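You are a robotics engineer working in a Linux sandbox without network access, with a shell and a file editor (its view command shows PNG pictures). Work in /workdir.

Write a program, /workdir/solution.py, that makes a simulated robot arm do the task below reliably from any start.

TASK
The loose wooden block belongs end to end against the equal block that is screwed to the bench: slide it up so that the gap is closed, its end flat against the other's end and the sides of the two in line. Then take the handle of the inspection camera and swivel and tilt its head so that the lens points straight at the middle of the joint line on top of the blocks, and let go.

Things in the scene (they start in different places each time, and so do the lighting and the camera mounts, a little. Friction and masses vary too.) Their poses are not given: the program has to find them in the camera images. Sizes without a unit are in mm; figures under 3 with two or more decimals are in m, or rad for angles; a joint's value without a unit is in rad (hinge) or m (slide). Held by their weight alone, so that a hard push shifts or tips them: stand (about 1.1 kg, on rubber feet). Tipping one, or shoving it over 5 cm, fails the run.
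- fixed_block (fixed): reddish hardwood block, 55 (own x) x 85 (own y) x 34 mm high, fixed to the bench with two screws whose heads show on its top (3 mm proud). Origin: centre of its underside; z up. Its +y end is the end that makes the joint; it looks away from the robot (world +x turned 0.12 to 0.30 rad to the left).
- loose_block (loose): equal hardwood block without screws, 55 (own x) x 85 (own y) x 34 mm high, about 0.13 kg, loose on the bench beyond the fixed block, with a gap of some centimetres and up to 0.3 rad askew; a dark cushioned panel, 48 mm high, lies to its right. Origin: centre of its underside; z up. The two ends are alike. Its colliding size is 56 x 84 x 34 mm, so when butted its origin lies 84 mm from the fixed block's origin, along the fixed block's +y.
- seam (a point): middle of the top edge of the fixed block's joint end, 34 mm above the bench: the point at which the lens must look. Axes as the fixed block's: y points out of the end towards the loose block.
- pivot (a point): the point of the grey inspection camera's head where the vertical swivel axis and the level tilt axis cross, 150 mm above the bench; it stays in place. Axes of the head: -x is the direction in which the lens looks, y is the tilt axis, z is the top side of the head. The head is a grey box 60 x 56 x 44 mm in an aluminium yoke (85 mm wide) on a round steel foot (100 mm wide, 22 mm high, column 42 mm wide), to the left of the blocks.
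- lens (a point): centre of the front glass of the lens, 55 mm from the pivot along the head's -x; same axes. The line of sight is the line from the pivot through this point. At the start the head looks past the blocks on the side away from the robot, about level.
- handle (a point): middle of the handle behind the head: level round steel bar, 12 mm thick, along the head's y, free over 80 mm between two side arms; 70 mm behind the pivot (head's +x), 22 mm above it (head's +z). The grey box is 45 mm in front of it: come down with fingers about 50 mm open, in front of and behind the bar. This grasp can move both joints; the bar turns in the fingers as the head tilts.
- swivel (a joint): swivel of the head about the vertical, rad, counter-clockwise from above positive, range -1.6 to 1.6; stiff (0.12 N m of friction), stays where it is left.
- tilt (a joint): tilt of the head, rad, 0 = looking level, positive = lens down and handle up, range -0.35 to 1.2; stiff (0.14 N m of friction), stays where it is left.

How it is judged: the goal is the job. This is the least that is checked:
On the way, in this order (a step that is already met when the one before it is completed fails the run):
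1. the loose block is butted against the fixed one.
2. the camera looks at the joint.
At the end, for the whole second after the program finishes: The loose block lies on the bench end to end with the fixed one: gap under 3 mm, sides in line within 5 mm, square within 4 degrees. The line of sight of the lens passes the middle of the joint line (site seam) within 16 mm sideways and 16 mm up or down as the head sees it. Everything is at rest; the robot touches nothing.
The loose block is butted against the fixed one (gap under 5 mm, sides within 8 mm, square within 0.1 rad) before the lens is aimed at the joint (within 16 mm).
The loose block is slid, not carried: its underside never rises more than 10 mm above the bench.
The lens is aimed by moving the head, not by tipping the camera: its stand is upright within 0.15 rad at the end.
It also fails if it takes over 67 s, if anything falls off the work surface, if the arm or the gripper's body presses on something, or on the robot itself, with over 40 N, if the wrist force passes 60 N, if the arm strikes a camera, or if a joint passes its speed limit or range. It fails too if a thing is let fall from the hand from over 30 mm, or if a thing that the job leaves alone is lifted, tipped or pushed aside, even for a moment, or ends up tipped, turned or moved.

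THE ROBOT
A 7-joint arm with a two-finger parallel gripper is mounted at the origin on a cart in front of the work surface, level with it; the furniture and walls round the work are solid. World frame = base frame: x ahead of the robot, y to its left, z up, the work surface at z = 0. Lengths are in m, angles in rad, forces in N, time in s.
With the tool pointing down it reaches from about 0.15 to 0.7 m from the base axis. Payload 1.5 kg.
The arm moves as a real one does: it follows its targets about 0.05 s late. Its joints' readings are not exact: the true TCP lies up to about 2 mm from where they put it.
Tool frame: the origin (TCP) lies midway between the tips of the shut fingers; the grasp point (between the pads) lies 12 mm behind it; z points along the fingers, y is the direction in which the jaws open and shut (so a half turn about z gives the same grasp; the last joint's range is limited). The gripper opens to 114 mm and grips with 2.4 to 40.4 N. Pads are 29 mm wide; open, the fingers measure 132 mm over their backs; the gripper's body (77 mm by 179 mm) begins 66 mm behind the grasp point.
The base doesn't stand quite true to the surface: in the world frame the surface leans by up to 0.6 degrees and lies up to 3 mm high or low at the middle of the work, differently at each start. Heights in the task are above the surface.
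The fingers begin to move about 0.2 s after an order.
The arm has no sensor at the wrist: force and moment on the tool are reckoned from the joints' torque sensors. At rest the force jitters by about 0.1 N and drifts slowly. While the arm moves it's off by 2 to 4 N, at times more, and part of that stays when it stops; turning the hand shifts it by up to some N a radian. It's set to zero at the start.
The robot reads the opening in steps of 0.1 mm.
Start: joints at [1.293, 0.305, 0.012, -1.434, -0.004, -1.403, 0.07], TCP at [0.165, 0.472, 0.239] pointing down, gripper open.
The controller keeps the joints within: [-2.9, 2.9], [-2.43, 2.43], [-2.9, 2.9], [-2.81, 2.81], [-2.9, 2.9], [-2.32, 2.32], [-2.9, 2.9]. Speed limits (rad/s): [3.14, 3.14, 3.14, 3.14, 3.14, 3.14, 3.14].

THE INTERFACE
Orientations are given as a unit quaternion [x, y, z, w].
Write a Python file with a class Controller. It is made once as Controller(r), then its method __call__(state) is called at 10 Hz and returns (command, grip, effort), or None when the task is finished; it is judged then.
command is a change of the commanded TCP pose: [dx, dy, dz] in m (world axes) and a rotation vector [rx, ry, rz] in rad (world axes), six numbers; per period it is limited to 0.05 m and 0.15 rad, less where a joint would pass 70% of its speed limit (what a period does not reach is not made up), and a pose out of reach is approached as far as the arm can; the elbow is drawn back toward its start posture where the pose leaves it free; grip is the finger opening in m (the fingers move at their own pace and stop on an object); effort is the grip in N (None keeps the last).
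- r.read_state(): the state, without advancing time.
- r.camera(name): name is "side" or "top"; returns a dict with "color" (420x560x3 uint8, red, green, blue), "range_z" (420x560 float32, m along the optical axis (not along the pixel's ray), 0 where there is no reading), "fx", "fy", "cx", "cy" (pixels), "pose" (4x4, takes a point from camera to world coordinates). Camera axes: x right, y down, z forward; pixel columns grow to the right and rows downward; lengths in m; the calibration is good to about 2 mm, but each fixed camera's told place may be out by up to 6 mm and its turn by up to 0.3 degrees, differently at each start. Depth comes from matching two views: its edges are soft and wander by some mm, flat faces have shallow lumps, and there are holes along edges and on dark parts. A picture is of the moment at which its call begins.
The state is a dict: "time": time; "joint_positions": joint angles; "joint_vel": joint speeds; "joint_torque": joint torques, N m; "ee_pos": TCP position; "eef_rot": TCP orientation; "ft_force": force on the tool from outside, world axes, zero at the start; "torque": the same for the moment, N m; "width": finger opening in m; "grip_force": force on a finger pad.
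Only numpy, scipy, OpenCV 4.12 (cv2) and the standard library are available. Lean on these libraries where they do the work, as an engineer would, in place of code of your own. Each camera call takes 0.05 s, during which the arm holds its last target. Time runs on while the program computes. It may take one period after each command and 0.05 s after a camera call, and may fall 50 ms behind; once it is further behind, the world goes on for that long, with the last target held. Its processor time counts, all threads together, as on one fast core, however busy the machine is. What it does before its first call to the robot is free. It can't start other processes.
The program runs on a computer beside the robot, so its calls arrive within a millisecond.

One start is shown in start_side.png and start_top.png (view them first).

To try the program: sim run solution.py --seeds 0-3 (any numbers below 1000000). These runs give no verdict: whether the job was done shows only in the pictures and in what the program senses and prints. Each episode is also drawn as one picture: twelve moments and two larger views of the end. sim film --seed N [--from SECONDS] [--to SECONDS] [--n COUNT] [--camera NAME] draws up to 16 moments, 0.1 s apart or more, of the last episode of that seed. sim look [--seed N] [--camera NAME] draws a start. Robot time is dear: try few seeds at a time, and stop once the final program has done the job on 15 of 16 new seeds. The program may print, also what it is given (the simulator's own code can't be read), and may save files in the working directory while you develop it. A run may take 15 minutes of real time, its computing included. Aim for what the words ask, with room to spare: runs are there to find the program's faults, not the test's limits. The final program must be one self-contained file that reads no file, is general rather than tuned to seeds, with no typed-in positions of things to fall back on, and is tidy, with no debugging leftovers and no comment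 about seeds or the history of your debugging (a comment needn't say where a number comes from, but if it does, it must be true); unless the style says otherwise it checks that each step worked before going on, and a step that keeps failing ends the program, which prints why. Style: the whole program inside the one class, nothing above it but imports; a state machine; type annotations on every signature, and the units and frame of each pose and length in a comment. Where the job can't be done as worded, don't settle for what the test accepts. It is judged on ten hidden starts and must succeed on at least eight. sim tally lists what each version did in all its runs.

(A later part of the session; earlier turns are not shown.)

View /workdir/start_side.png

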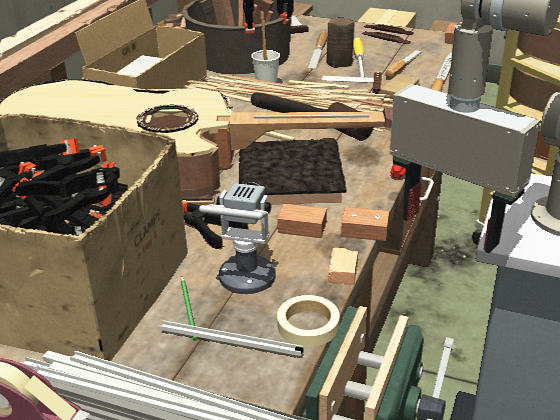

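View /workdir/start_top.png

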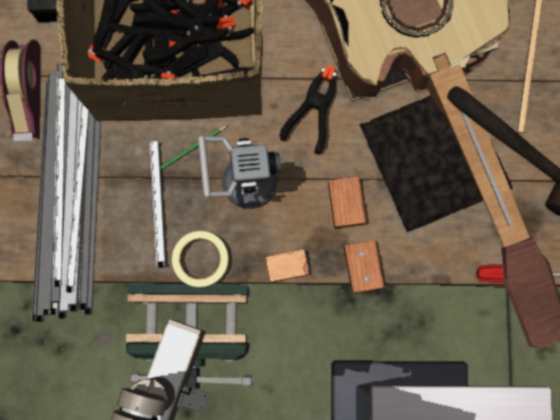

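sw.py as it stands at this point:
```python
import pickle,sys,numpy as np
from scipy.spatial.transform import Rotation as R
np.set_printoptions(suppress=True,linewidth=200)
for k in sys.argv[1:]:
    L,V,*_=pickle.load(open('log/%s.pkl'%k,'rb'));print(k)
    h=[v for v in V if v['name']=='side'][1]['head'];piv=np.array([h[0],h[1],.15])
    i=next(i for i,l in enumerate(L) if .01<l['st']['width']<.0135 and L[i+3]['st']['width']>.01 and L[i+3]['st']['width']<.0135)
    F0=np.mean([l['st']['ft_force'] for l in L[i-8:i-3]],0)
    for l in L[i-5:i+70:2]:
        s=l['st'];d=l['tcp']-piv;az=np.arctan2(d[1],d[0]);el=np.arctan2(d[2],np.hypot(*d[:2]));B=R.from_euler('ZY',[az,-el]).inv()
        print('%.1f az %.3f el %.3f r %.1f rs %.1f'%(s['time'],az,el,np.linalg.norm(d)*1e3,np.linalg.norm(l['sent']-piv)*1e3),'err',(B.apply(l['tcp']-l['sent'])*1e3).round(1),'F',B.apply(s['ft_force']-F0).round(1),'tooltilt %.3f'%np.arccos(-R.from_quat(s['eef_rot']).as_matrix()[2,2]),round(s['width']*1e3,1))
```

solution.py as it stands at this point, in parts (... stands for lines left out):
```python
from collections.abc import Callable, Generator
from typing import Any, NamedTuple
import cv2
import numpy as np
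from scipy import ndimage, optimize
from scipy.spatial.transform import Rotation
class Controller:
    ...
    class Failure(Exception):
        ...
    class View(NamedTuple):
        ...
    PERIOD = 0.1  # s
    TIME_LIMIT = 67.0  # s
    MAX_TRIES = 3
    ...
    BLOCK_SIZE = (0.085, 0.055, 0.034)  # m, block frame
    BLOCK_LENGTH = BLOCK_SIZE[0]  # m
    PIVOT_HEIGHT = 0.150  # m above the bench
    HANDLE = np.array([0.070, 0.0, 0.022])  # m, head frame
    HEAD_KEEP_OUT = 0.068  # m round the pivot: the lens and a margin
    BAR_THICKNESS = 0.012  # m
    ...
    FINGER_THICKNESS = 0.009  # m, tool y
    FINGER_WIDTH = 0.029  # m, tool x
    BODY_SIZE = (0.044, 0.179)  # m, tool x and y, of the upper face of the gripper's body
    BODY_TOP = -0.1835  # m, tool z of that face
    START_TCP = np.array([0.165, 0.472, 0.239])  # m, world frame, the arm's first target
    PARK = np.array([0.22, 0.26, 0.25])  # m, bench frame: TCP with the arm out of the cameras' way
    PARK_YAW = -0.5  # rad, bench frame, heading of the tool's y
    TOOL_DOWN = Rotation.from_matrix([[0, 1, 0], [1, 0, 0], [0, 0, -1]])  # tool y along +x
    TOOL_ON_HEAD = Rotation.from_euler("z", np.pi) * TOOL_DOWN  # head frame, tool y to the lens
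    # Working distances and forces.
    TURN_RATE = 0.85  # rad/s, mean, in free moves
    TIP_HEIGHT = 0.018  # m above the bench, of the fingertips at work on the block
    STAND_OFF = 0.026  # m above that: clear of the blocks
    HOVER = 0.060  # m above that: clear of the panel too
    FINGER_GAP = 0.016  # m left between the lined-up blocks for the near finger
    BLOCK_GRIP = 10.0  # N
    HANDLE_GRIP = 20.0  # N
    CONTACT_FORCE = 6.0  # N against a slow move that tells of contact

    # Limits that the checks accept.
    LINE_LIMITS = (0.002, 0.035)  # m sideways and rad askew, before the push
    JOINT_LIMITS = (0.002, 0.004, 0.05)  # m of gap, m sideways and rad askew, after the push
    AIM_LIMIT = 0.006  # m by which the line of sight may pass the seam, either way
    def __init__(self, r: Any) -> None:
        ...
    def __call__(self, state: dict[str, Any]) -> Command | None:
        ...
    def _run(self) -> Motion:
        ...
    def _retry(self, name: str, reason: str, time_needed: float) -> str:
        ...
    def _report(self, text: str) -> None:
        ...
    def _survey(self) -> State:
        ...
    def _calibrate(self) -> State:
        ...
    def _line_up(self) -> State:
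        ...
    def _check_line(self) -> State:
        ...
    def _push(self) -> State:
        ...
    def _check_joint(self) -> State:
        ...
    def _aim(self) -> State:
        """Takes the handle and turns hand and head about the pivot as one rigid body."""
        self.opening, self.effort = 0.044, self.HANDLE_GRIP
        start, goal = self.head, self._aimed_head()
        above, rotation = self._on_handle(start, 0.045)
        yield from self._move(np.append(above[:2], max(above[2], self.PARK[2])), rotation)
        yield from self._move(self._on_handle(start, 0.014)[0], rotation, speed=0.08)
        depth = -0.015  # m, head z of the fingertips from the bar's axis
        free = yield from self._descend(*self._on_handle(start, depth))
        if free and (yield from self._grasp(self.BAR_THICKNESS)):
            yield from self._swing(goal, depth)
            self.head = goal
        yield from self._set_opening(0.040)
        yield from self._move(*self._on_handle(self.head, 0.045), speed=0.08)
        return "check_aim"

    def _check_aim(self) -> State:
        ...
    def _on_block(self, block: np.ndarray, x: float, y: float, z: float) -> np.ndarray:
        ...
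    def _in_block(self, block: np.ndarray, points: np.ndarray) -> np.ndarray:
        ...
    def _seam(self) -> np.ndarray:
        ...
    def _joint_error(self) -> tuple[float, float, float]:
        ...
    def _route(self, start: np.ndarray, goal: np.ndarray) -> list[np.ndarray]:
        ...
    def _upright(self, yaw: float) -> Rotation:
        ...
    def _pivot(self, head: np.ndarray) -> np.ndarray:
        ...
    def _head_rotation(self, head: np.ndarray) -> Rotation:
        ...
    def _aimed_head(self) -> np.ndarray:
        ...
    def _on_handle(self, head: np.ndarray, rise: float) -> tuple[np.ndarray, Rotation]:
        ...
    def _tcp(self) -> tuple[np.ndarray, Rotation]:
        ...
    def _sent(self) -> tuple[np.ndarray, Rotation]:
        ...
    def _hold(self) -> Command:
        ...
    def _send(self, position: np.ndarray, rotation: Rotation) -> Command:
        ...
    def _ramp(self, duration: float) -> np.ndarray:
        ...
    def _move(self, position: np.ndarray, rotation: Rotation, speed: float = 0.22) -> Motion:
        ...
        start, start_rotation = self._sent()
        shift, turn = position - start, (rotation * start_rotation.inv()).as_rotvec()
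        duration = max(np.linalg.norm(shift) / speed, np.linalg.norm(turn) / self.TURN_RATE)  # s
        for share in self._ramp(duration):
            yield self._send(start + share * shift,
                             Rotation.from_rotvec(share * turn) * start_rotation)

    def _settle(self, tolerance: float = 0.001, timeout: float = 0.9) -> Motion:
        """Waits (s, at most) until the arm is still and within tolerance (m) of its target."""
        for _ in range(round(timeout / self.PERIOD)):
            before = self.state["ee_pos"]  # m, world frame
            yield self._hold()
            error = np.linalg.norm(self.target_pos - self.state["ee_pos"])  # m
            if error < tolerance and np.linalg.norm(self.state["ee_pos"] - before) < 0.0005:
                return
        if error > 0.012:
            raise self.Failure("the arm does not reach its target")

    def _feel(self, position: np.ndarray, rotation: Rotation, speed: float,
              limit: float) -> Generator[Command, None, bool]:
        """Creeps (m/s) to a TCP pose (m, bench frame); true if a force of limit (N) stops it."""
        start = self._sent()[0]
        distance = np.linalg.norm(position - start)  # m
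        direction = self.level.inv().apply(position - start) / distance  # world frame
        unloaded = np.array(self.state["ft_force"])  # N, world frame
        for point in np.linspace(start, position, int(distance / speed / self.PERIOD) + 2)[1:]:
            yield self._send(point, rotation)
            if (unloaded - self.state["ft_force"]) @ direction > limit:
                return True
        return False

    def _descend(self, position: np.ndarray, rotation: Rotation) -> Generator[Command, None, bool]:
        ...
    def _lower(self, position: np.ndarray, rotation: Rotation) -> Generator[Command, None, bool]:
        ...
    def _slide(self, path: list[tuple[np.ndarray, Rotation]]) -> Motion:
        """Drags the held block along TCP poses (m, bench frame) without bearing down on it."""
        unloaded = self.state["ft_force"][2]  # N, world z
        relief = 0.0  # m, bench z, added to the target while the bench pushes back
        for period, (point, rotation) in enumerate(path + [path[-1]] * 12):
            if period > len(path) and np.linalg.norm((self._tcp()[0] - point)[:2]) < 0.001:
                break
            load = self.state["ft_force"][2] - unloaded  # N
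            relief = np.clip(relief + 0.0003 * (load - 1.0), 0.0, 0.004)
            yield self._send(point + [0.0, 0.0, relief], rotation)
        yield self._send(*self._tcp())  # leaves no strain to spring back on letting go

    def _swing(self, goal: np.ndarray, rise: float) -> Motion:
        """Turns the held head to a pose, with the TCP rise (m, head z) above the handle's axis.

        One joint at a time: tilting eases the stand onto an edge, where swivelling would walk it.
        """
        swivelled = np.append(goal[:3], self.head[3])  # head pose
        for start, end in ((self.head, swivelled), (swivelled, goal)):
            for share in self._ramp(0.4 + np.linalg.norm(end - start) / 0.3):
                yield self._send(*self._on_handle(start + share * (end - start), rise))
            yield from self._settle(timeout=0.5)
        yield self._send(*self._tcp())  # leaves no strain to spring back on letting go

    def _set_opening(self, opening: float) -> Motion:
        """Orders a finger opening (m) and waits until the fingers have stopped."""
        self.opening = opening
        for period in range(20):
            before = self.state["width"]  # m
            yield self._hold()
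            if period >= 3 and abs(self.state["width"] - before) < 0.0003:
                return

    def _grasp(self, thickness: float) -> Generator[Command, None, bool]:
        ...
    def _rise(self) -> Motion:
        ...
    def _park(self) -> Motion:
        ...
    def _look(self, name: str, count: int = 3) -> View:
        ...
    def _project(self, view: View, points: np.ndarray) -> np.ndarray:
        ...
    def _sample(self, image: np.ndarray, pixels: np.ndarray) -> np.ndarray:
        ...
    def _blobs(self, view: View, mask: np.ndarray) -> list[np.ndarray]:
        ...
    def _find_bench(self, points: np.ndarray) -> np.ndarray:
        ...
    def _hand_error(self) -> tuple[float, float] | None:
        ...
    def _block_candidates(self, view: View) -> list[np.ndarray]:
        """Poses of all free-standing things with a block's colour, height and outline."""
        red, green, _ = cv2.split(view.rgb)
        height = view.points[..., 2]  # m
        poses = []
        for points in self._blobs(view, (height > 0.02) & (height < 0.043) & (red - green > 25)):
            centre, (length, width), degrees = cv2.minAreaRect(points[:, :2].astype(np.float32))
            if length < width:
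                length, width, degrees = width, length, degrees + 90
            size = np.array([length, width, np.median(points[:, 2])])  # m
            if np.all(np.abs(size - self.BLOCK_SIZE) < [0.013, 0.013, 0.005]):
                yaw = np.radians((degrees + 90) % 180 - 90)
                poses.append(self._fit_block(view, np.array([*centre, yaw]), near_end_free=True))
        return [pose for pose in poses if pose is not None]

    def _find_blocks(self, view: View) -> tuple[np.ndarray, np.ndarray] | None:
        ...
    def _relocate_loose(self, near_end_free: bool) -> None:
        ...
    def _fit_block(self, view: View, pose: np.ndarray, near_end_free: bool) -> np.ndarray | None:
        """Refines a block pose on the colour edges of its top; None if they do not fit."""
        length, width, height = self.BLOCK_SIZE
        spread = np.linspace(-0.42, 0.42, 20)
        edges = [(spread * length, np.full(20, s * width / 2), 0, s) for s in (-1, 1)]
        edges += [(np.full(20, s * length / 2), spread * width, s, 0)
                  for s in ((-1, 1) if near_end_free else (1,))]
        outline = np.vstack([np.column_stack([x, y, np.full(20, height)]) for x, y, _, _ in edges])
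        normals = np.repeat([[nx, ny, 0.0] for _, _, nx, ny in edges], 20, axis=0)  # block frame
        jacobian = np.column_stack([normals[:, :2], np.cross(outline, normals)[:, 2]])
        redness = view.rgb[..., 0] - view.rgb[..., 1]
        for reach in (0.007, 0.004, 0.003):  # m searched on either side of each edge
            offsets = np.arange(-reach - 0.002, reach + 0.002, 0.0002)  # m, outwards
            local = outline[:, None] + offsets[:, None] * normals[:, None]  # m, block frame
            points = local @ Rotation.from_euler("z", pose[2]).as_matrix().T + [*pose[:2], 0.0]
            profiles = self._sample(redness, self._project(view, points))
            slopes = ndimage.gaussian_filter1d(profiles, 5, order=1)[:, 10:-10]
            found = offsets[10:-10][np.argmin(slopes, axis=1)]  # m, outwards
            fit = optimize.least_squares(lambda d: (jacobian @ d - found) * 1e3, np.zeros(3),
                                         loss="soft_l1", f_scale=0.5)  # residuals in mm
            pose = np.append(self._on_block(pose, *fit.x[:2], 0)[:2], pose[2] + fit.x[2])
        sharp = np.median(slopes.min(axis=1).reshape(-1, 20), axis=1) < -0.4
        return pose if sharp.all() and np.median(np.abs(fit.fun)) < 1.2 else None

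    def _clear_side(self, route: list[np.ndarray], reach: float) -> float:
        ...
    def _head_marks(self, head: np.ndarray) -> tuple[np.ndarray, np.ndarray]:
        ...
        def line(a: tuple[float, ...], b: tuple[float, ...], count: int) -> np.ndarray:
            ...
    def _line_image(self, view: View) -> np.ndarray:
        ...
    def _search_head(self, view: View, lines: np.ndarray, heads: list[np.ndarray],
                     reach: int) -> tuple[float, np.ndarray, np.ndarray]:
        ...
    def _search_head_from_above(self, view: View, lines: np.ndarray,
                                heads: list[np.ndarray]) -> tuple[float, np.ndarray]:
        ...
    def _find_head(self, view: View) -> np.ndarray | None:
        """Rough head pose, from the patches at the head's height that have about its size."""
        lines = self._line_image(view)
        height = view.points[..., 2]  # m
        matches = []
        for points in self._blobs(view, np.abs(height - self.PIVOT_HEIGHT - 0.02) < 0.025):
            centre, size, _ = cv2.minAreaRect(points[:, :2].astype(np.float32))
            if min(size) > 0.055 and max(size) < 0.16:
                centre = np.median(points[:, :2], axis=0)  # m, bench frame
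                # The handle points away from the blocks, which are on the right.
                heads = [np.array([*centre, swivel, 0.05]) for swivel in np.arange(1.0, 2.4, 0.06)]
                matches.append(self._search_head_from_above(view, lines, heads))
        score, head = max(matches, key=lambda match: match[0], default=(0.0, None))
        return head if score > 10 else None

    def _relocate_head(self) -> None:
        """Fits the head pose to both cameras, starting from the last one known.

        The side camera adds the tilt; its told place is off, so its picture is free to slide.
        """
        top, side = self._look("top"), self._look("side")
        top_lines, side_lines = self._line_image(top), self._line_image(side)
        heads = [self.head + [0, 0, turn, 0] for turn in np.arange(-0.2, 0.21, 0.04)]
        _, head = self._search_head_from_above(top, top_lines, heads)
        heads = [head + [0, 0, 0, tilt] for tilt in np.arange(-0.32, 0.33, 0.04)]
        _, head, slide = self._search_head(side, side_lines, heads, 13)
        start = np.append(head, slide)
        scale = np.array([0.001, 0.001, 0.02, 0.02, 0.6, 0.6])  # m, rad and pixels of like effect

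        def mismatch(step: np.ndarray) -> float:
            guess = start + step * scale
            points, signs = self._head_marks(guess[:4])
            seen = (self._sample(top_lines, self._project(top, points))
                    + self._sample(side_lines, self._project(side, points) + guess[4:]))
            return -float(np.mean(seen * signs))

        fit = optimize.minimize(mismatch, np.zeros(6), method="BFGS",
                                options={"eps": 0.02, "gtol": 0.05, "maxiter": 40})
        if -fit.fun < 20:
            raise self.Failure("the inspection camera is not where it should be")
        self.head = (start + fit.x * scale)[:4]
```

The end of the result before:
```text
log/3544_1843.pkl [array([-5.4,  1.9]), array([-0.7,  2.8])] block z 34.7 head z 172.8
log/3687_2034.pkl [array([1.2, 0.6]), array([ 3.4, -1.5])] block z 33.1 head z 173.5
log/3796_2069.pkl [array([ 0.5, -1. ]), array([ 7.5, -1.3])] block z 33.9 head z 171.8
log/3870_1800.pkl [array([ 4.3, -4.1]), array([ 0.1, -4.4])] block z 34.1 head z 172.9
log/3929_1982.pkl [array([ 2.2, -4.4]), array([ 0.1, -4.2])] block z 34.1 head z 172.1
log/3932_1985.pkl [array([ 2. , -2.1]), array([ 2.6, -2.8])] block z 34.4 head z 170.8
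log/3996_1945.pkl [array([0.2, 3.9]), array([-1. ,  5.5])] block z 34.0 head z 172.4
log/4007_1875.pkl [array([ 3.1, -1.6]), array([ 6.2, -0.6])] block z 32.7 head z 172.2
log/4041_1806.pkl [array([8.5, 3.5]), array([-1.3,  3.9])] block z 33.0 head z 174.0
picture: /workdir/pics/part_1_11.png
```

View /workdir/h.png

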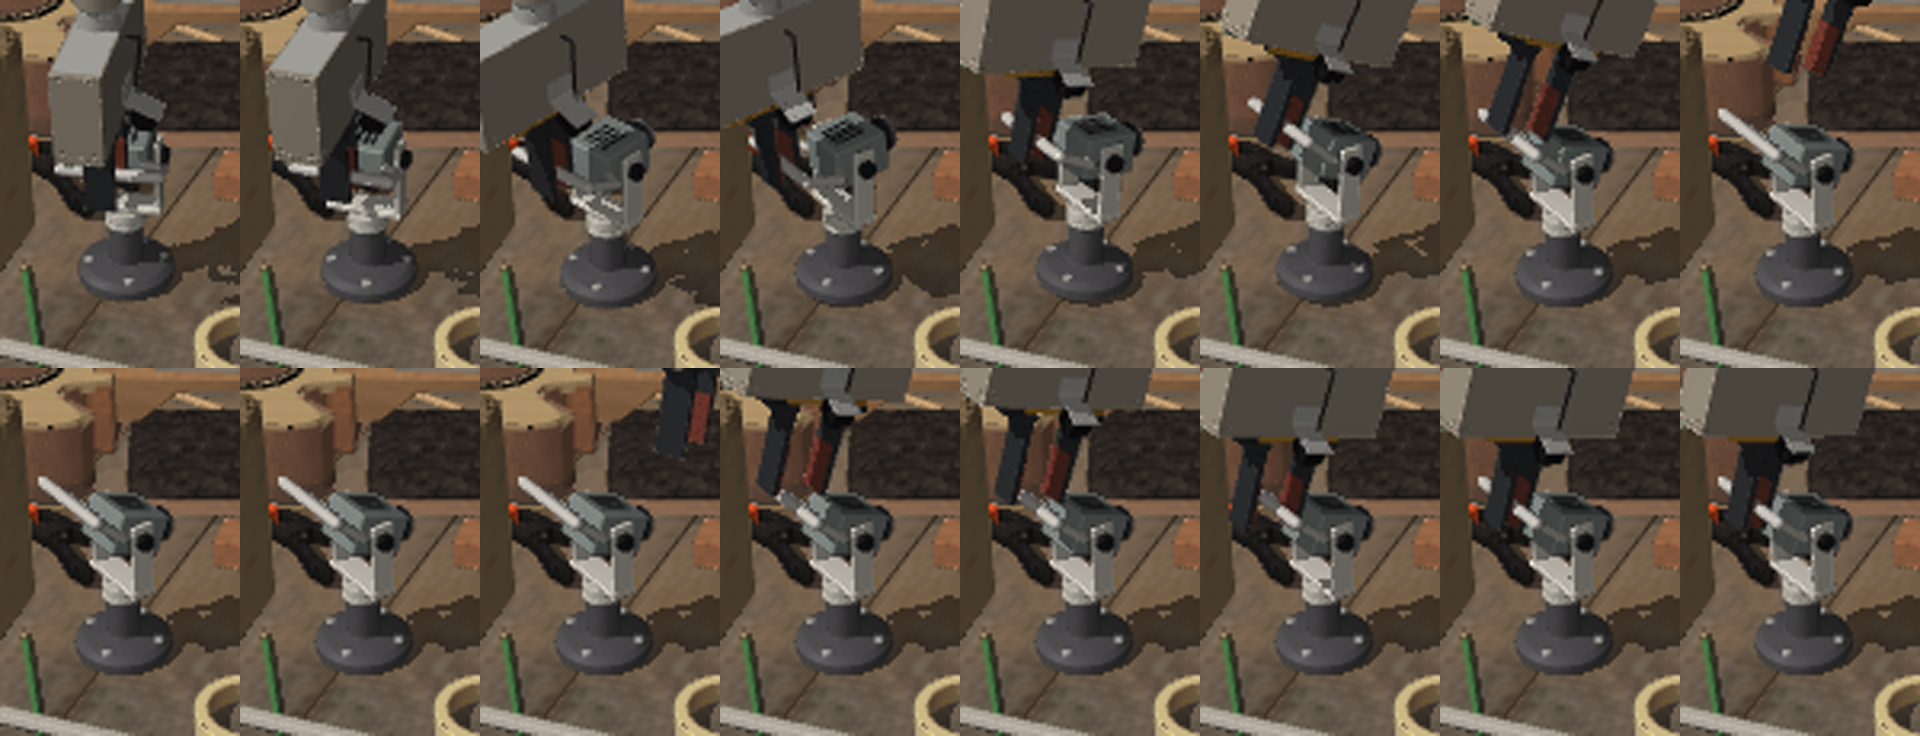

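```bash
cd /workdir; cat ed.py - > e6.py <<'E'
between('    def _swing(','        yield self._send(*self._tcp())  # leaves no strain to spring back on letting go\n\n    def _set_opening','''    def _swing(self, goal: np.ndarray, rise: float) -> Motion:
        """Turns the held head to a pose, with the TCP rise (m, head z) above the handle's axis.

        One joint at a time: tilting eases the stand onto an edge, where swivelling would walk it.
        The arm's joints stick and the stand follows a stray hand, so the error is fed back.
        """
        swivelled = np.append(goal[:3], self.head[3])  # head pose
        previous = self._sent()[0]  # m, bench frame, where the TCP should be by now
        boost = np.zeros(3)  # m, bench frame, added to the target
        for start, end in ((self.head, swivelled), (swivelled, goal)):
            ramp = self._ramp(0.4 + np.linalg.norm(end - start) / 0.27)
            for share in np.append(ramp, np.ones(4)):
                position, rotation = self._on_handle(start + share * (end - start), rise)
                boost += 0.3 * (np.clip(2.0 * (previous - self._tcp()[0]), -0.01, 0.01) - boost)
                previous = position
                yield self._send(position + boost, rotation)
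''')
rep('''        for points in self._blobs(view, (height > 0.02) & (height < 0.043) & (red - green > 25)):''',
'''        reddish = (red > 1.25 * green) & (red > green + 15)
        for points in self._blobs(view, reddish & (height > 0.02) & (height < 0.043)):''')
rep("if score > 10 else","if score > 7 else")
rep("-fit.fun < 20","-fit.fun < 14")
rep("axis=1) < -0.4","axis=1) < -0.25")
between('    def _settle(','    def _feel(','''    def _settle(self) -> Motion:
        """Waits, for under a second, until the arm is still and on its target."""
        for _ in range(9):
            before = self.state["ee_pos"]  # m, world frame
            yield self._hold()
            error = np.linalg.norm(self.target_pos - self.state["ee_pos"])  # m
            if error < 0.001 and np.linalg.norm(self.state["ee_pos"] - before) < 0.0005:
                return
        if error > 0.012:
            raise self.Failure("the arm does not reach its target")

''')
open('solution.py','w').write(s)
E
python3 e6.py
sed -i 's/        prev=s._sent()\[0\]/        prev=s._sent()[0]/' tail.txt
cat solution.py tail.txt > dev.py; sim run dev.py --seeds 11,3,0,2 | grep -v -e drawn -e printed -e side -e push | cut -c1-130; python3 sw.py 3544_1843 3739_1817
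```

```text
seed 11: ran (63.98 s, 0.83 s of it while the program computed)
  peaks (forces smoothed over 0.04 s; joint_speed as a share of its limit): {'wrist_N': 8.65, 'joint_speed': 0.48}
    grasp 0.084966 [ 1.1 -0.7  0.4]
    head [0.5092 0.3932 1.84   0.05  ] -> [ 0.5102  0.3906  1.8017 -0.067 ] d [ 0.001  -0.0026 -0.0383 -0.117 ]
    grasp 0.011526 [ 0.5 -0.8  1.3]
    head [0.5102 0.3906 1.0558 0.4657] -> [0.5076 0.3926 1.0322 0.4746] d [-0.0027  0.002  -0.0236  0.0089]
    [ 37.4 s] the lens does not point at the joint; repeating aim
    grasp 0.011526 [-1.8 -0.6  0.1]
    head [0.5076 0.3926 1.0701 0.4649] -> [0.5093 0.3959 1.0767 0.5082] d [0.0017 0.0033 0.0066 0.0433]
    [ 49.7 s] the lens does not point at the joint; repeating aim
    grasp 0.011526 [-1.2 -0.8 -0.7]
    head [0.5093 0.3959 1.0705 0.4585] -> [0.5116 0.3986 1.0665 0.4855] d [ 0.0023  0.0026 -0.0041  0.027 ]
    [ 62.2 s] giving up in state check_aim: the lens does not point at the joint, after 3 tries
    moved mm {'clamp': 0.0, 'panel': 0.0, 'tape': 0.0, 'scrap': 1.0}
seed 3: ran (50.15 s, 0.6 s of it while the program computed)
  peaks (forces smoothed over 0.04 s; joint_speed as a share of its limit): {'wrist_N': 7.97, 'joint_speed': 0.5}
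    grasp 0.084966 [-0.3 -0.1 -0.2]
    head [0.5055 0.373  1.78   0.05  ] -> [0.5057 0.3726 1.7663 0.0397] d [ 0.0001 -0.0004 -0.0137 -0.0103]
    grasp 0.011526 [ 0.  -1.4 -1.5]
    head [0.5057 0.3726 1.0682 0.4897] -> [0.5067 0.3718 1.0665 0.537 ] d [ 0.0011 -0.0008 -0.0017  0.0473]
    [ 36.0 s] the lens does not point at the joint; repeating aim
    grasp 0.011526 [ 1.7  0.8 -1.7]
    head [0.5067 0.3718 1.0621 0.49  ] -> [0.5068 0.372  1.0641 0.5017] d [0.0001 0.0001 0.002  0.0116]
    [ 48.3 s] done
    moved mm {'clamp': 0.0, 'panel': 0.0, 'tape': 0.0, 'scrap': 0.0}
seed 0: ran (38.83 s, 0.38 s of it while the program computed)
  peaks (forces smoothed over 0.04 s; joint_speed as a share of its limit): {'wrist_N': 6.73, 'joint_speed': 0.47}
    grasp 0.084966 [-1.5  1.2 -0.3]
    head [0.4994 0.4012 1.78   0.05  ] -> [ 0.5004  0.3988  1.7725 -0.1003] d [ 0.001  -0.0024 -0.0075 -0.1503]
    grasp 0.011526 [ 2.  -1.5  0.4]
    head [0.5004 0.3988 1.2788 0.4783] -> [0.5005 0.3996 1.2746 0.4923] d [ 0.      0.0009 -0.0042  0.014 ]
    [ 37.1 s] done
    moved mm {'clamp': 0.0, 'panel': 0.0, 'tape': 0.0, 'scrap': 0.0}
seed 2: ran (61.15 s, 0.9 s of it while the program computed)
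  peaks (forces smoothed over 0.04 s; joint_speed as a share of its limit): {'wrist_N': 9.05, 'joint_speed': 0.47}
    grasp 0.084966 [ 0.8 -0.8  0.3]
    head [0.488  0.3928 1.66   0.05  ] -> [0.4874 0.3933 1.6835 0.033 ] d [-0.0005  0.0005  0.0235 -0.017 ]
    grasp 0.011526 [-1.4 -3.   1.2]
    head [0.4874 0.3933 1.2368 0.4892] -> [0.4876 0.3968 1.2523 0.5563] d [0.0001 0.0036 0.0155 0.0671]
    [ 36.7 s] the lens does not point at the joint; repeating aim
    grasp 0.011526 [-1.8 -2.1  1. ]
    head [0.4876 0.3968 1.2416 0.4827] -> [0.493  0.401  1.2458 0.5389] d [0.0055 0.0042 0.0042 0.0562]
    [ 48.0 s] the lens does not point at the joint; repeating aim
    grasp 0.011526 [-1.3 -1.3 -1.3]
    head [0.493  0.401  1.2247 0.4723] -> [0.4964 0.4042 1.2266 0.517 ] d [0.0034 0.0033 0.0019 0.0447]
    [ 59.4 s] giving up in state check_aim: the lens does not point at the joint, after 3 tries
    moved mm {'clamp': 0.0, 'panel': 0.0, 'tape': 0.0, 'scrap': 0.0}
4 run
3544_1843
26.4 az 1.803 el 0.044 r 70.6 rs 70.3 err [0.2 0.1 0.8] F [-1.   0.3  0. ] tooltilt 0.069 44.0
26.6 az 1.803 el 0.043 r 70.6 rs 70.3 err [0.3 0.1 0.7] F [-0.3 -0.5 -0.6] tooltilt 0.069 37.0
26.8 az 1.804 el 0.041 r 69.6 rs 70.3 err [-0.8  0.2  0.6] F [-1.4 -1.2 -0.6] tooltilt 0.072 15.0
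27.0 az 1.802 el 0.043 r 67.9 rs 70.3 err [-2.5 -0.   0.7] F [-1.3 -2.7  0. ] tooltilt 0.075 11.5
27.2 az 1.791 el 0.022 r 68.2 rs 72.8 err [-4.6 -0.3 -0.4] F [-2.5 -2.7  2.8] tooltilt 0.078 11.5
27.4 az 1.763 el 0.024 r 68.2 rs 73.6 err [-5.4 -0.8 -1.2] F [-2.7 -1.6  1.2] tooltilt 0.078 11.5
27.6 az 1.745 el 0.020 r 70.4 rs 73.4 err [-3.   0.5 -2. ] F [-6.1 -1.  -0.9] tooltilt 0.076 11.5
27.8 az 1.716 el 0.029 r 72.8 rs 71.0 err [ 1.9  3.3 -1.5] F [-3.4 -0.2  0.7] tooltilt 0.071 11.5
28.0 az 1.674 el 0.030 r 74.4 rs 68.1 err [ 6.6  6.2 -1. ] F [-1.6  0.7  1.4] tooltilt 0.062 11.5
28.2 az 1.614 el 0.033 r 75.0 rs 65.5 err [10.1  8.  -0.4] F [1.7 4.3 3.2] tooltilt 0.059 11.5
28.4 az 1.481 el 0.045 r 73.5 rs 64.3 err [9.3 3.9 1.2] F [5.5 3.5 4.5] tooltilt 0.052 11.5
28.6 az 1.421 el 0.040 r 72.8 rs 64.6 err [8.3 1.2 1.4] F [ 5.7 -0.1  4.5] tooltilt 0.051 11.5
28.8 az 1.345 el 0.037 r 71.6 rs 65.3 err [ 6.3 -0.3  1.2] F [ 4.5 -0.2  3.4] tooltilt 0.054 11.5
29.0 az 1.265 el 0.032 r 70.7 rs 66.9 err [ 3.8 -2.6  0.6] F [ 2.6 -2.6  3. ] tooltilt 0.058 11.5
29.2 az 1.179 el 0.031 r 68.4 rs 68.7 err [-0.1 -5.9  0.1] F [ 3.4 -2.4  0.9] tooltilt 0.063 11.5
29.4 az 1.144 el 0.028 r 67.6 rs 72.1 err [-4.2 -6.7 -0.3] F [-0.1 -3.7  1. ] tooltilt 0.075 11.5
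29.6 az 1.150 el 0.023 r 69.2 rs 72.9 err [-3.7 -1.  -1.3] F [-0.7 -3.3 -0.4] tooltilt 0.079 11.5
29.8 az 1.115 el 0.017 r 70.4 rs 72.7 err [-2.3  2.1 -2.2] F [-1.1 -2.8 -2.8] tooltilt 0.077 11.5
30.0 az 1.084 el 0.028 r 70.8 rs 71.2 err [-0.3  3.4 -1.6] F [-1.3 -0.3 -0. ] tooltilt 0.074 11.5
30.2 az 1.066 el 0.025 r 71.8 rs 70.1 err [ 1.7  2.9 -1.6] F [-1.7  0.8  1.3] tooltilt 0.068 11.5
30.4 az 1.062 el 0.028 r 70.6 rs 69.1 err [ 1.5  2.1 -1.3] F [-0.4  0.2  2.8] tooltilt 0.068 11.5
30.6 az 1.061 el 0.029 r 70.2 rs 69.7 err [ 0.5  1.6 -1. ] F [ 0.5 -0.1  3. ] tooltilt 0.068 11.5
30.8 az 1.060 el 0.031 r 70.1 rs 70.2 err [-0.1  1.3 -1.6] F [-0.4  0.9  1.3] tooltilt 0.064 11.5
31.0 az 1.057 el 0.049 r 69.8 rs 70.9 err [-1.   0.9 -3.3] F [-2.4  0.6 -1.7] tooltilt 0.041 11.5
31.2 az 1.059 el 0.100 r 70.3 rs 70.9 err [-0.6  0.7 -3.2] F [-1.8  0.1 -2.9] tooltilt 0.001 11.5
31.4 az 1.061 el 0.153 r 69.9 rs 71.0 err [-1.1  0.9 -3.5] F [-1.3  0.6 -3.1] tooltilt 0.053 11.5
31.6 az 1.061 el 0.214 r 69.8 rs 71.4 err [-1.5  1.  -3.7] F [-1.4 -0.3 -4. ] tooltilt 0.113 11.5
31.8 az 1.063 el 0.280 r 69.6 rs 71.7 err [-2.   1.2 -3.8] F [-3.5 -1.7 -3.6] tooltilt 0.177 11.5
32.0 az 1.064 el 0.347 r 69.4 rs 72.0 err [-2.5  1.4 -3.8] F [-2.8 -0.3 -4.3] tooltilt 0.242 11.5
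32.2 az 1.059 el 0.412 r 69.3 rs 72.4 err [-3.   1.1 -3.5] F [-3.4  0.5 -4.7] tooltilt 0.305 11.5
32.4 az 1.071 el 0.466 r 69.1 rs 72.6 err [-3.3  1.8 -3.3] F [-3.7 -0.1 -5.3] tooltilt 0.361 11.5
32.6 az 1.068 el 0.514 r 69.3 rs 72.7 err [-3.3  2.  -2.9] F [-3.5  1.  -3.6] tooltilt 0.407 11.5
32.8 az 1.056 el 0.552 r 70.0 rs 72.4 err [-2.4  1.2 -1.8] F [-4.7  1.2 -5.7] tooltilt 0.442 11.5
33.0 az 1.055 el 0.567 r 70.4 rs 71.6 err [-1.2  0.5 -0.7] F [-3.6  0.4 -4.7] tooltilt 0.460 11.5
33.2 az 1.057 el 0.566 r 70.6 rs 70.8 err [-0.2  0.3 -0.2] F [-4.   1.2 -4.4] tooltilt 0.463 11.5
33.4 az 1.058 el 0.566 r 70.6 rs 70.3 err [ 0.3  0.3 -0.1] F [-4.7  0.4 -4.1] tooltilt 0.465 11.5
33.6 az 1.058 el 0.565 r 70.7 rs 70.6 err [ 0.1 -0.  -0. ] F [-4.3  0.1 -4.5] tooltilt 0.465 11.5
33.8 az 1.052 el 0.572 r 72.8 rs 70.6 err [ 2.2 -0.4  0.4] F [-2.1  0.7 -1.4] tooltilt 0.471 18.6
3739_1817
27.3 az 1.687 el 0.120 r 70.3 rs 70.3 err [-0.   0.2 -0.9] F [0.1 0.3 0.1] tooltilt 0.042 44.0
27.5 az 1.687 el 0.117 r 70.3 rs 70.3 err [-0.   0.2 -1.1] F [-0.3  0.2  0.8] tooltilt 0.042 37.0
27.7 az 1.687 el 0.114 r 70.2 rs 70.3 err [-0.1  0.3 -1.3] F [-0.1 -0.5  0.7] tooltilt 0.042 15.0
27.9 az 1.687 el 0.113 r 69.2 rs 70.3 err [-1.2  0.2 -1.4] F [-1.   0.4  1.5] tooltilt 0.039 11.5
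28.1 az 1.686 el 0.115 r 69.0 rs 71.6 err [-2.5  1.3 -2.6] F [-0.5 -1.  -2.5] tooltilt 0.039 11.5
28.3 az 1.644 el 0.135 r 69.6 rs 72.3 err [-2.7  1.1 -1.1] F [-2.2  0.8 -4.5] tooltilt 0.040 11.5
28.5 az 1.601 el 0.132 r 71.1 rs 71.6 err [-0.4  0.9 -0.6] F [-2.1  0.2 -3.7] tooltilt 0.043 11.5
28.7 az 1.551 el 0.131 r 71.6 rs 70.0 err [ 1.6  1.7 -0.4] F [-1.7 -0.4 -3.6] tooltilt 0.045 11.5
28.9 az 1.499 el 0.131 r 71.8 rs 68.9 err [ 2.9  3.2 -0.4] F [ 0.7  1.2 -2.8] tooltilt 0.045 11.5
29.1 az 1.429 el 0.131 r 71.7 rs 68.4 err [ 3.4  3.8 -0.4] F [-0.4  0.1 -1.7] tooltilt 0.048 11.5
29.3 az 1.345 el 0.134 r 71.2 rs 68.2 err [ 3.   1.5 -0.2] F [ 2.2  1.2 -2.7] tooltilt 0.050 11.5
29.5 az 1.280 el 0.138 r 69.7 rs 69.0 err [ 0.7 -1.3  0.5] F [ 2.2 -0.2 -1. ] tooltilt 0.048 11.5
29.7 az 1.234 el 0.136 r 68.7 rs 70.7 err [-1.9 -3.3  0.6] F [ 1.3  0.1 -0.2] tooltilt 0.045 11.5
29.9 az 1.209 el 0.135 r 68.8 rs 72.1 err [-3.1 -4.9  0.5] F [ 0.3  0.1 -0.7] tooltilt 0.042 11.5
30.1 az 1.221 el 0.131 r 69.6 rs 72.9 err [-3.1 -4.7  0.2] F [ 0.2 -2.6 -0.1] tooltilt 0.040 11.5
30.3 az 1.232 el 0.129 r 70.2 rs 71.8 err [-1.6 -2.6 -0.3] F [-0.5 -1.9  0.5] tooltilt 0.040 11.5
30.5 az 1.240 el 0.121 r 71.4 rs 71.0 err [ 0.4 -0.9 -1.5] F [-1.1 -2.1  0.8] tooltilt 0.043 11.5
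30.7 az 1.242 el 0.125 r 69.6 rs 70.3 err [-0.5 -0.2 -4.1] F [-1.2 -2.2 -2.8] tooltilt 0.058 11.5
30.9 az 1.253 el 0.181 r 69.9 rs 71.2 err [-1.2  1.6 -4.2] F [-1.4 -3.1 -3.8] tooltilt 0.095 11.5
31.1 az 1.281 el 0.232 r 70.6 rs 71.2 err [-0.4  5.  -3.9] F [-1.7 -2.3 -5.9] tooltilt 0.144 11.5
31.3 az 1.276 el 0.291 r 70.6 rs 70.9 err [ 0.1  6.5 -4.2] F [-0.1 -1.5 -5.2] tooltilt 0.204 11.5
31.5 az 1.276 el 0.356 r 70.3 rs 70.8 err [ 0.   7.2 -4.4] F [-1.7 -0.9 -7.8] tooltilt 0.268 11.5
31.7 az 1.277 el 0.421 r 70.0 rs 71.0 err [-0.5  7.4 -4.3] F [-0.6 -0.8 -7.1] tooltilt 0.331 11.5
31.9 az 1.278 el 0.479 r 69.9 rs 71.4 err [-1.   7.6 -4.2] F [-1.9  0.2 -5.9] tooltilt 0.389 11.5
32.1 az 1.257 el 0.534 r 69.8 rs 71.6 err [-1.5  6.2 -3.5] F [-3.6 -0.6 -7.5] tooltilt 0.440 11.5
32.3 az 1.233 el 0.575 r 69.7 rs 71.7 err [-1.9  2.8 -2. ] F [-4.5 -0.6 -7.6] tooltilt 0.477 11.5
32.5 az 1.246 el 0.586 r 70.3 rs 71.5 err [-1.2  2.  -1.3] F [-5.2  1.7 -6.4] tooltilt 0.495 11.5
32.7 az 1.253 el 0.583 r 70.6 rs 70.9 err [-0.2  2.4 -1.3] F [-5.2  1.6 -6.6] tooltilt 0.498 11.5
32.9 az 1.241 el 0.587 r 70.5 rs 70.4 err [ 0.1  1.8 -0.9] F [-4.2  1.6 -6.9] tooltilt 0.499 11.5
33.1 az 1.242 el 0.586 r 70.5 rs 70.5 err [ 0.1  0.1 -0.1] F [-3.8  1.6 -5.9] tooltilt 0.500 11.5
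33.3 az 1.210 el 0.608 r 73.9 rs 70.5 err [ 3.5 -1.9  1.4] F [ 0.7 -0.8 -1.2] tooltilt 0.509 18.6
33.5 az 1.224 el 0.615 r 73.2 rs 70.5 err [ 2.8 -1.   1.9] F [ 0.   0.5 -1.6] tooltilt 0.506 38.2
33.7 az 1.234 el 0.615 r 72.7 rs 70.5 err [ 2.3 -0.4  2. ] F [ 0.2 -0.1  1.1] tooltilt 0.505 40.0
33.9 az 1.264 el 0.648 r 70.4 rs 72.0 err [-1.4  1.3 -5. ] F [-0.4  0.5 -0.9] tooltilt 0.497 40.0
34.1 az 1.281 el 0.896 r 74.4 rs 79.2 err [-4.6  1.8 -6.3] F [-0.7 -0.1 -1.1] tooltilt 0.495 40.0
34.3 az 1.253 el 1.138 r 87.3 rs 90.7 err [-3.3  0.5 -3.6] F [-0.1 -1.  -1.6] tooltilt 0.499 40.0
34.5 az 1.233 el 1.246 r 96.3 rs 96.9 err [-0.6 -0.1 -0.7] F [-0.2  0.6 -0.5] tooltilt 0.501 40.0
34.7 az 1.255 el 1.264 r 99.8 rs 102.5 err [-2.7  0.6 -0.7] F [-1.5 -0.1 -0.7] tooltilt 0.499 40.0
```

```bash
cd /workdir; cat ed.py - > e7.py <<'E'
between('    def _swing(','        yield self._send(*self._tcp())  # leaves no strain to spring back on letting go\n\n    def _set_opening','''    def _swing(self, goal: np.ndarray) -> Motion:
        """Turns the held head to a pose, carrying the hand round the pivot from where it took hold.

        One joint at a time: tilting eases the stand onto an edge, where swivelling would walk it.
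        """
        to_head = self._head_rotation(self.head).inv()
        previous = self._tcp()[0]  # m, bench frame
        # Shutting on the bar has drawn the hand level with it, which tells where the pivot is.
        drawn = to_head.apply(previous - self._sent()[0])[0]  # m, head x
        pivot = self._pivot(self.head) + to_head.inv().apply([drawn, 0.0, 0.0])  # m, bench frame
        grasp = to_head.apply(previous - pivot)  # m, head frame
        swivelled = np.append(goal[:3], self.head[3])  # head pose
        boost = np.zeros(3)  # m, bench frame, added to the target
        for start, end in ((self.head, swivelled), (swivelled, goal)):
            ramp = self._ramp(0.4 + np.linalg.norm(end - start) / 0.27)
            for share in np.append(ramp, np.ones(4)):
                rotation = self._head_rotation(start + share * (end - start))
                position = pivot + rotation.apply(grasp)
                boost += 0.5 * (np.clip(self.K * (previous - self._tcp()[0]), -0.01, 0.01) - boost)
                previous = position
                yield self._send(position + boost, rotation * self.TOOL_ON_HEAD)
''')
rep("self._swing(goal, depth)","self._swing(goal)")
rep("HANDLE_GRIP = 20.0","HANDLE_GRIP = 8.0")
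open('solution.py','w').write(s)
E
python3 e7.py
for K in 0.0 0.8; do cat solution.py tail.txt - > dev.py <<E

Dev=Controller
class Controller(Dev):
    K=$K
    def _line_up(s):
        yield from s._park(); s._relocate_head(); return 'aim'
    def _retry(s,n,r,t):
        if s.tries[n]>=2: raise s.Failure(r)
        return n
E
echo == K $K; sim run dev.py --seeds 11,2,3 | grep -e '^seed.*ran' -e '    head' -e sight | cut -c1-130 | sed 's/.*-> //'; python3 sw.py 3544_1843 3739_1817 | awk 'NR%2==1' > sw$K.txt; done; cat sw0.0.txt sw0.8.txt
```

```text
== K 0.0
seed 11: ran (23.66 s, 0.31 s of it while the program computed)
[ 0.5102  0.3906  1.8005 -0.067 ] d [ 0.001  -0.0026 -0.0395 -0.117 ]
[0.5106 0.3904 1.0549 0.4505] d [ 0.0004 -0.0002 -0.001  -0.0152]
    [ 21.9 s] line of sight: 0.2 mm aside, -3.9 mm below
seed 2: ran (21.91 s, 0.36 s of it while the program computed)
[0.4874 0.3934 1.683  0.0363] d [-0.0006  0.0006  0.023  -0.0137]
[0.4874 0.3941 1.2472 0.5117] d [0.     0.0007 0.0102 0.0228]
    [ 20.2 s] line of sight: 2.0 mm aside, 5.9 mm below
seed 3: ran (35.23 s, 0.57 s of it while the program computed)
[0.5057 0.3724 1.7667 0.0378] d [ 0.0002 -0.0006 -0.0133 -0.0122]
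[0.5055 0.3723 1.0617 0.4538] d [-0.0002 -0.0002 -0.006  -0.0362]
    [ 21.1 s] line of sight: -1.4 mm aside, -9.0 mm below
[0.5054 0.3725 1.0648 0.4698] d [-0.0001  0.0002 -0.0033 -0.0206]
    [ 33.5 s] line of sight: -0.9 mm aside, -5.0 mm below
== K 0.8
seed 11: ran (23.77 s, 0.42 s of it while the program computed)
[ 0.5102  0.3906  1.8012 -0.0661] d [ 0.001  -0.0026 -0.0388 -0.1161]
[0.5108 0.3908 1.0548 0.4591] d [ 0.0006  0.0002 -0.001  -0.0067]
    [ 22.0 s] line of sight: 0.1 mm aside, -1.5 mm below
seed 2: ran (33.16 s, 0.51 s of it while the program computed)
[0.4874 0.3933 1.6834 0.0337] d [-0.0006  0.0005  0.0234 -0.0163]
[0.4888 0.3936 1.2617 0.5222] d [0.0014 0.0003 0.0246 0.0331]
    [ 20.1 s] line of sight: 6.6 mm aside, 8.5 mm below
[0.489  0.3932 1.237  0.4789] d [ 0.0002 -0.0003  0.0056 -0.0088]
    [ 31.4 s] line of sight: 1.5 mm aside, -2.3 mm below
seed 3: ran (22.84 s, 0.39 s of it while the program computed)
[0.5056 0.3723 1.7657 0.04  ] d [ 0.0001 -0.0007 -0.0143 -0.01  ]
[0.506  0.3723 1.0661 0.4763] d [ 0.0004 -0.0001 -0.0016 -0.014 ]
    [ 21.1 s] line of sight: 0.0 mm aside, -3.4 mm below
3544_1843
11.1 az 1.803 el 0.026 r 70.5 rs 70.3 err [ 0.1  0.1 -0.5] F [-0.9  0.1  0.9] tooltilt 0.070 37.0
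11.5 az 1.806 el 0.027 r 67.9 rs 70.3 err [-2.4  0.4 -0.4] F [-1.2 -0.5  0.1] tooltilt 0.075 11.6
11.9 az 1.798 el -0.007 r 68.5 rs 67.9 err [ 0.6  1.7 -2.3] F [-0.8 -0.5 -1.9] tooltilt 0.070 11.8
12.3 az 1.706 el 0.014 r 68.1 rs 68.0 err [ 0.2  1.4 -0.9] F [-0.3 -0.3 -2.9] tooltilt 0.070 11.7
12.7 az 1.585 el 0.017 r 68.1 rs 68.0 err [ 0.1  1.5 -0.6] F [-1.  -0.2 -4.4] tooltilt 0.070 11.7
13.1 az 1.446 el 0.019 r 68.1 rs 68.1 err [ 0.   1.7 -0.5] F [ 1.5  1.1 -2. ] tooltilt 0.070 11.7
13.5 az 1.305 el 0.019 r 68.2 rs 68.2 err [-0.1  1.7 -0.5] F [-0.2  0.1 -2.4] tooltilt 0.070 11.7
13.9 az 1.172 el 0.021 r 68.2 rs 68.4 err [-0.2  1.  -0.4] F [ 1.2  0.9 -2.7] tooltilt 0.070 11.6
14.3 az 1.083 el 0.021 r 68.2 rs 68.5 err [-0.3  0.9 -0.3] F [ 1.4  3.  -1. ] tooltilt 0.070 11.6
14.7 az 1.043 el 0.021 r 68.3 rs 68.6 err [-0.3  0.4 -0.3] F [0.9 1.5 0.6] tooltilt 0.070 11.6
15.1 az 1.039 el 0.020 r 68.4 rs 68.6 err [-0.2  0.1 -0.5] F [0.2 1.8 2.7] tooltilt 0.070 11.6
15.5 az 1.037 el 0.012 r 69.0 rs 68.6 err [ 0.5 -0.  -3.8] F [ 0.6  1.3 -1.4] tooltilt 0.039 11.6
15.9 az 1.038 el 0.116 r 69.1 rs 68.6 err [ 0.6  0.  -3.6] F [ 0.5 -0.6 -0.1] tooltilt 0.056 11.6
16.3 az 1.039 el 0.252 r 69.2 rs 68.7 err [ 0.6  0.2 -3.2] F [ 2.  -0.3 -3. ] tooltilt 0.182 11.6
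16.7 az 1.037 el 0.393 r 69.0 rs 68.8 err [ 0.3  0.1 -2.6] F [ 0.1  2.  -1.1] tooltilt 0.312 11.6
17.1 az 1.040 el 0.504 r 68.9 rs 68.9 err [ 0.1  0.3 -1.9] F [ 0.5  2.  -2.5] tooltilt 0.415 11.6
17.5 az 1.038 el 0.564 r 68.5 rs 68.9 err [-0.4  0.2 -0.5] F [-0.3 -0.1 -4.5] tooltilt 0.462 11.6
17.9 az 1.040 el 0.564 r 68.6 rs 68.9 err [-0.3  0.3 -0.5] F [ 0.1 -1.4 -4.6] tooltilt 0.464 11.6
18.3 az 1.047 el 0.566 r 68.2 rs 68.6 err [-0.4  0.4  0.1] F [-0.3  0.9 -1.3] tooltilt 0.463 18.6
10.8 az 1.687 el 0.123 r 70.3 rs 70.3 err [-0.1  0.3 -0.9] F [ 0.  -0.5  0.3] tooltilt 0.045 44.0
11.2 az 1.686 el 0.121 r 70.3 rs 70.3 err [-0.   0.2 -1.1] F [-0.3 -0.4  0.6] tooltilt 0.045 15.0
11.6 az 1.682 el 0.105 r 69.2 rs 69.0 err [ 0.2  0.8 -1.1] F [-0.4  1.3  1.3] tooltilt 0.044 11.7
12.0 az 1.618 el 0.108 r 69.0 rs 69.0 err [ 0.1  1.8 -0.9] F [-0.5 -0.8 -1. ] tooltilt 0.047 11.8
12.4 az 1.494 el 0.111 r 68.9 rs 69.0 err [-0.   1.5 -0.7] F [ 0.7  1.3 -1. ] tooltilt 0.047 11.7
12.8 az 1.369 el 0.111 r 69.0 rs 69.0 err [-0.   1.6 -0.6] F [-0.7  2.1 -1.7] tooltilt 0.046 11.7
13.2 az 1.272 el 0.112 r 69.0 rs 69.1 err [-0.   1.3 -0.6] F [-0.8  2.9 -1.9] tooltilt 0.046 11.7
13.6 az 1.230 el 0.115 r 69.0 rs 69.1 err [-0.1  0.1 -0.4] F [-0.1  3.  -0.5] tooltilt 0.047 11.7
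14.0 az 1.225 el 0.111 r 69.4 rs 69.1 err [ 0.3 -0.2 -0.8] F [-1.5  3.3  1.3] tooltilt 0.047 11.7
14.4 az 1.222 el 0.148 r 69.5 rs 69.1 err [ 0.4 -0.4 -2.6] F [ 1.5  1.  -0.4] tooltilt 0.102 11.7
14.8 az 1.225 el 0.269 r 69.0 rs 69.1 err [-0.1 -0.2 -2.2] F [-0.1  2.3 -3.2] tooltilt 0.211 11.7
15.2 az 1.227 el 0.403 r 68.5 rs 69.2 err [-0.7 -0.  -2. ] F [ 0.2  1.4 -3.5] tooltilt 0.337 11.7
15.6 az 1.230 el 0.517 r 68.2 rs 69.2 err [-1.   0.2 -1.3] F [ 0.7  1.3 -3.8] tooltilt 0.445 11.7
16.0 az 1.231 el 0.572 r 68.4 rs 69.2 err [-0.9  0.3 -0.6] F [ 0.4  1.5 -2.3] tooltilt 0.497 11.7
16.4 az 1.232 el 0.573 r 68.7 rs 69.2 err [-0.6  0.3 -0.5] F [-0.2  0.8 -3.3] tooltilt 0.499 11.7
16.8 az 1.198 el 0.586 r 68.4 rs 68.7 err [-0.3 -1.9  0.9] F [-0.2  1.5 -1.5] tooltilt 0.498 18.8
17.2 az 1.215 el 0.584 r 69.0 rs 68.7 err [ 0.3 -1.   0.8] F [-0.7  1.4 -1.4] tooltilt 0.501 40.0
17.6 az 1.301 el 0.894 r 73.1 rs 78.2 err [-4.8  3.  -6.3] F [0.3 0.4 0.1] tooltilt 0.495 40.0
18.0 az 1.231 el 1.247 r 96.2 rs 96.9 err [-0.7 -0.2 -0.6] F [-0.3 -0.  -1.4] tooltilt 0.500 40.0
3544_1843
11.2 az 1.803 el 0.027 r 70.5 rs 70.3 err [ 0.1  0.2 -0.5] F [ 0.1  0.4 -0.1] tooltilt 0.069 37.0
11.6 az 1.806 el 0.027 r 68.1 rs 70.3 err [-2.3  0.4 -0.4] F [-0.6 -0.3 -0.4] tooltilt 0.074 11.6
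12.0 az 1.795 el 0.012 r 68.3 rs 67.8 err [ 0.6  2.1 -2.6] F [ 0.7 -1.5 -0.8] tooltilt 0.069 11.7
12.4 az 1.701 el 0.024 r 68.1 rs 68.1 err [ 0.1  1.8 -0.5] F [-0.1  0.2 -1.2] tooltilt 0.070 11.6
12.8 az 1.578 el 0.025 r 68.1 rs 68.2 err [-0.1  1.9 -0.3] F [ 0.4  0.9 -2. ] tooltilt 0.070 11.6
13.2 az 1.436 el 0.025 r 68.2 rs 68.3 err [-0.1  1.7 -0.3] F [-0.3  1.2 -1.2] tooltilt 0.069 11.6
13.6 az 1.294 el 0.025 r 68.2 rs 68.5 err [-0.2  1.6 -0.3] F [-1.2  3.1 -1. ] tooltilt 0.069 11.5
14.0 az 1.164 el 0.025 r 68.4 rs 68.6 err [-0.2  0.9 -0.3] F [-0.4  2.7  0. ] tooltilt 0.069 11.5
14.4 az 1.079 el 0.025 r 68.7 rs 68.6 err [ 0.1  0.9 -0.2] F [-1.2  2.7  0.5] tooltilt 0.068 11.5
14.8 az 1.041 el 0.025 r 68.8 rs 68.6 err [ 0.2  0.4 -0.2] F [0.7 2.2 2.6] tooltilt 0.067 11.5
15.2 az 1.038 el 0.021 r 69.1 rs 68.5 err [ 0.6 -0.  -0.6] F [0.3 2.5 3. ] tooltilt 0.068 11.5
15.6 az 1.040 el 0.034 r 69.0 rs 68.4 err [ 0.8  0.1 -4.5] F [ 1.3  1.1 -2.1] tooltilt 0.037 11.5
16.0 az 1.041 el 0.138 r 69.1 rs 68.5 err [ 0.7  0.2 -3.8] F [ 0.9  1.1 -1.9] tooltilt 0.058 11.5
16.4 az 1.042 el 0.275 r 68.8 rs 68.6 err [ 0.3  0.4 -3.2] F [ 2.   1.2 -3.4] tooltilt 0.183 11.5
16.8 az 1.044 el 0.411 r 68.5 rs 69.1 err [-0.6  0.7 -2.5] F [-0.4  1.3 -3.7] tooltilt 0.310 11.5
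17.2 az 1.043 el 0.518 r 68.5 rs 69.4 err [-0.9  0.8 -1.7] F [-0.2  0.5 -2.9] tooltilt 0.412 11.5
17.6 az 1.040 el 0.569 r 68.8 rs 69.3 err [-0.4  0.5 -0.5] F [ 0.9 -1.2 -4.5] tooltilt 0.462 11.5
18.0 az 1.039 el 0.567 r 69.1 rs 69.0 err [ 0.1  0.4 -0.4] F [ 1.  -0.5 -3.9] tooltilt 0.464 11.5
18.4 az 1.040 el 0.571 r 68.5 rs 69.1 err [-0.5  0.   0.2] F [-0.6  1.3 -1. ] tooltilt 0.464 18.6
10.7 az 1.687 el 0.121 r 70.3 rs 70.3 err [-0.1  0.3 -0.9] F [-0.1 -0.2  0. ] tooltilt 0.043 44.0
11.1 az 1.687 el 0.118 r 70.3 rs 70.3 err [-0.   0.2 -1.1] F [-1.1 -0.5 -0.1] tooltilt 0.043 15.0
11.4 az 1.685 el 0.101 r 69.3 rs 69.0 err [ 0.3  0.9 -1.3] F [-0.7  2.1  2.8] tooltilt 0.041 11.7
11.8 az 1.614 el 0.113 r 69.0 rs 69.1 err [-0.   2.5 -0.9] F [ 0.   0.4 -1.9] tooltilt 0.043 11.7
12.2 az 1.479 el 0.114 r 69.2 rs 69.1 err [ 0.1  1.  -0.5] F [ 0.7  1.5 -1.9] tooltilt 0.045 11.7
12.7 az 1.353 el 0.115 r 69.0 rs 69.2 err [-0.2  0.6 -0.3] F [-0.2  1.  -0.6] tooltilt 0.044 11.7
13.1 az 1.257 el 0.115 r 69.1 rs 69.2 err [-0.1  0.3 -0.3] F [ 1.1 -0.2 -1.8] tooltilt 0.045 11.7
13.4 az 1.221 el 0.115 r 69.2 rs 69.2 err [ 0.1 -1.  -0.4] F [-0.6  0.7 -0.6] tooltilt 0.045 11.7
13.8 az 1.221 el 0.110 r 69.4 rs 69.1 err [ 0.2 -1.2 -1. ] F [ 0.  -0.6  2.6] tooltilt 0.045 11.7
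14.2 az 1.228 el 0.164 r 68.9 rs 69.1 err [-0.2 -0.5 -2.9] F [ 0.2 -1.3 -2.5] tooltilt 0.099 11.7
14.7 az 1.228 el 0.280 r 68.7 rs 69.6 err [-0.8 -0.3 -2.4] F [ 0.5 -1.6 -3. ] tooltilt 0.208 11.7
15.1 az 1.232 el 0.415 r 67.6 rs 70.6 err [-3.   0.3 -1.7] F [ 2.   0.5 -3.6] tooltilt 0.329 11.7
15.4 az 1.233 el 0.525 r 68.1 rs 70.8 err [-2.7  0.4 -1.3] F [-0.3  0.7 -2.7] tooltilt 0.440 11.7
15.8 az 1.223 el 0.582 r 68.7 rs 70.0 err [-1.2 -0.5 -0.1] F [-0.2  1.3 -4.6] tooltilt 0.497 11.7
16.2 az 1.221 el 0.579 r 69.0 rs 69.7 err [-0.7 -0.8 -0.1] F [ 0.1  0.3 -2.9] tooltilt 0.499 11.7
16.6 az 1.237 el 0.581 r 70.1 rs 69.0 err [1.1 0.9 0.1] F [-0.3 -0.1 -0.8] tooltilt 0.502 18.8
17.1 az 1.255 el 0.577 r 70.4 rs 69.0 err [ 1.4  2.  -0.2] F [-0.7  1.  -1.7] tooltilt 0.501 40.0
17.4 az 1.260 el 0.906 r 72.8 rs 78.4 err [-5.4  1.5 -5.4] F [ 0.1  0.6 -2.8] tooltilt 0.495 40.0
17.9 az 1.231 el 1.247 r 96.2 rs 96.9 err [-0.7 -0.2 -0.6] F [-0.1  0.1 -0.1] tooltilt 0.501 40.0
```

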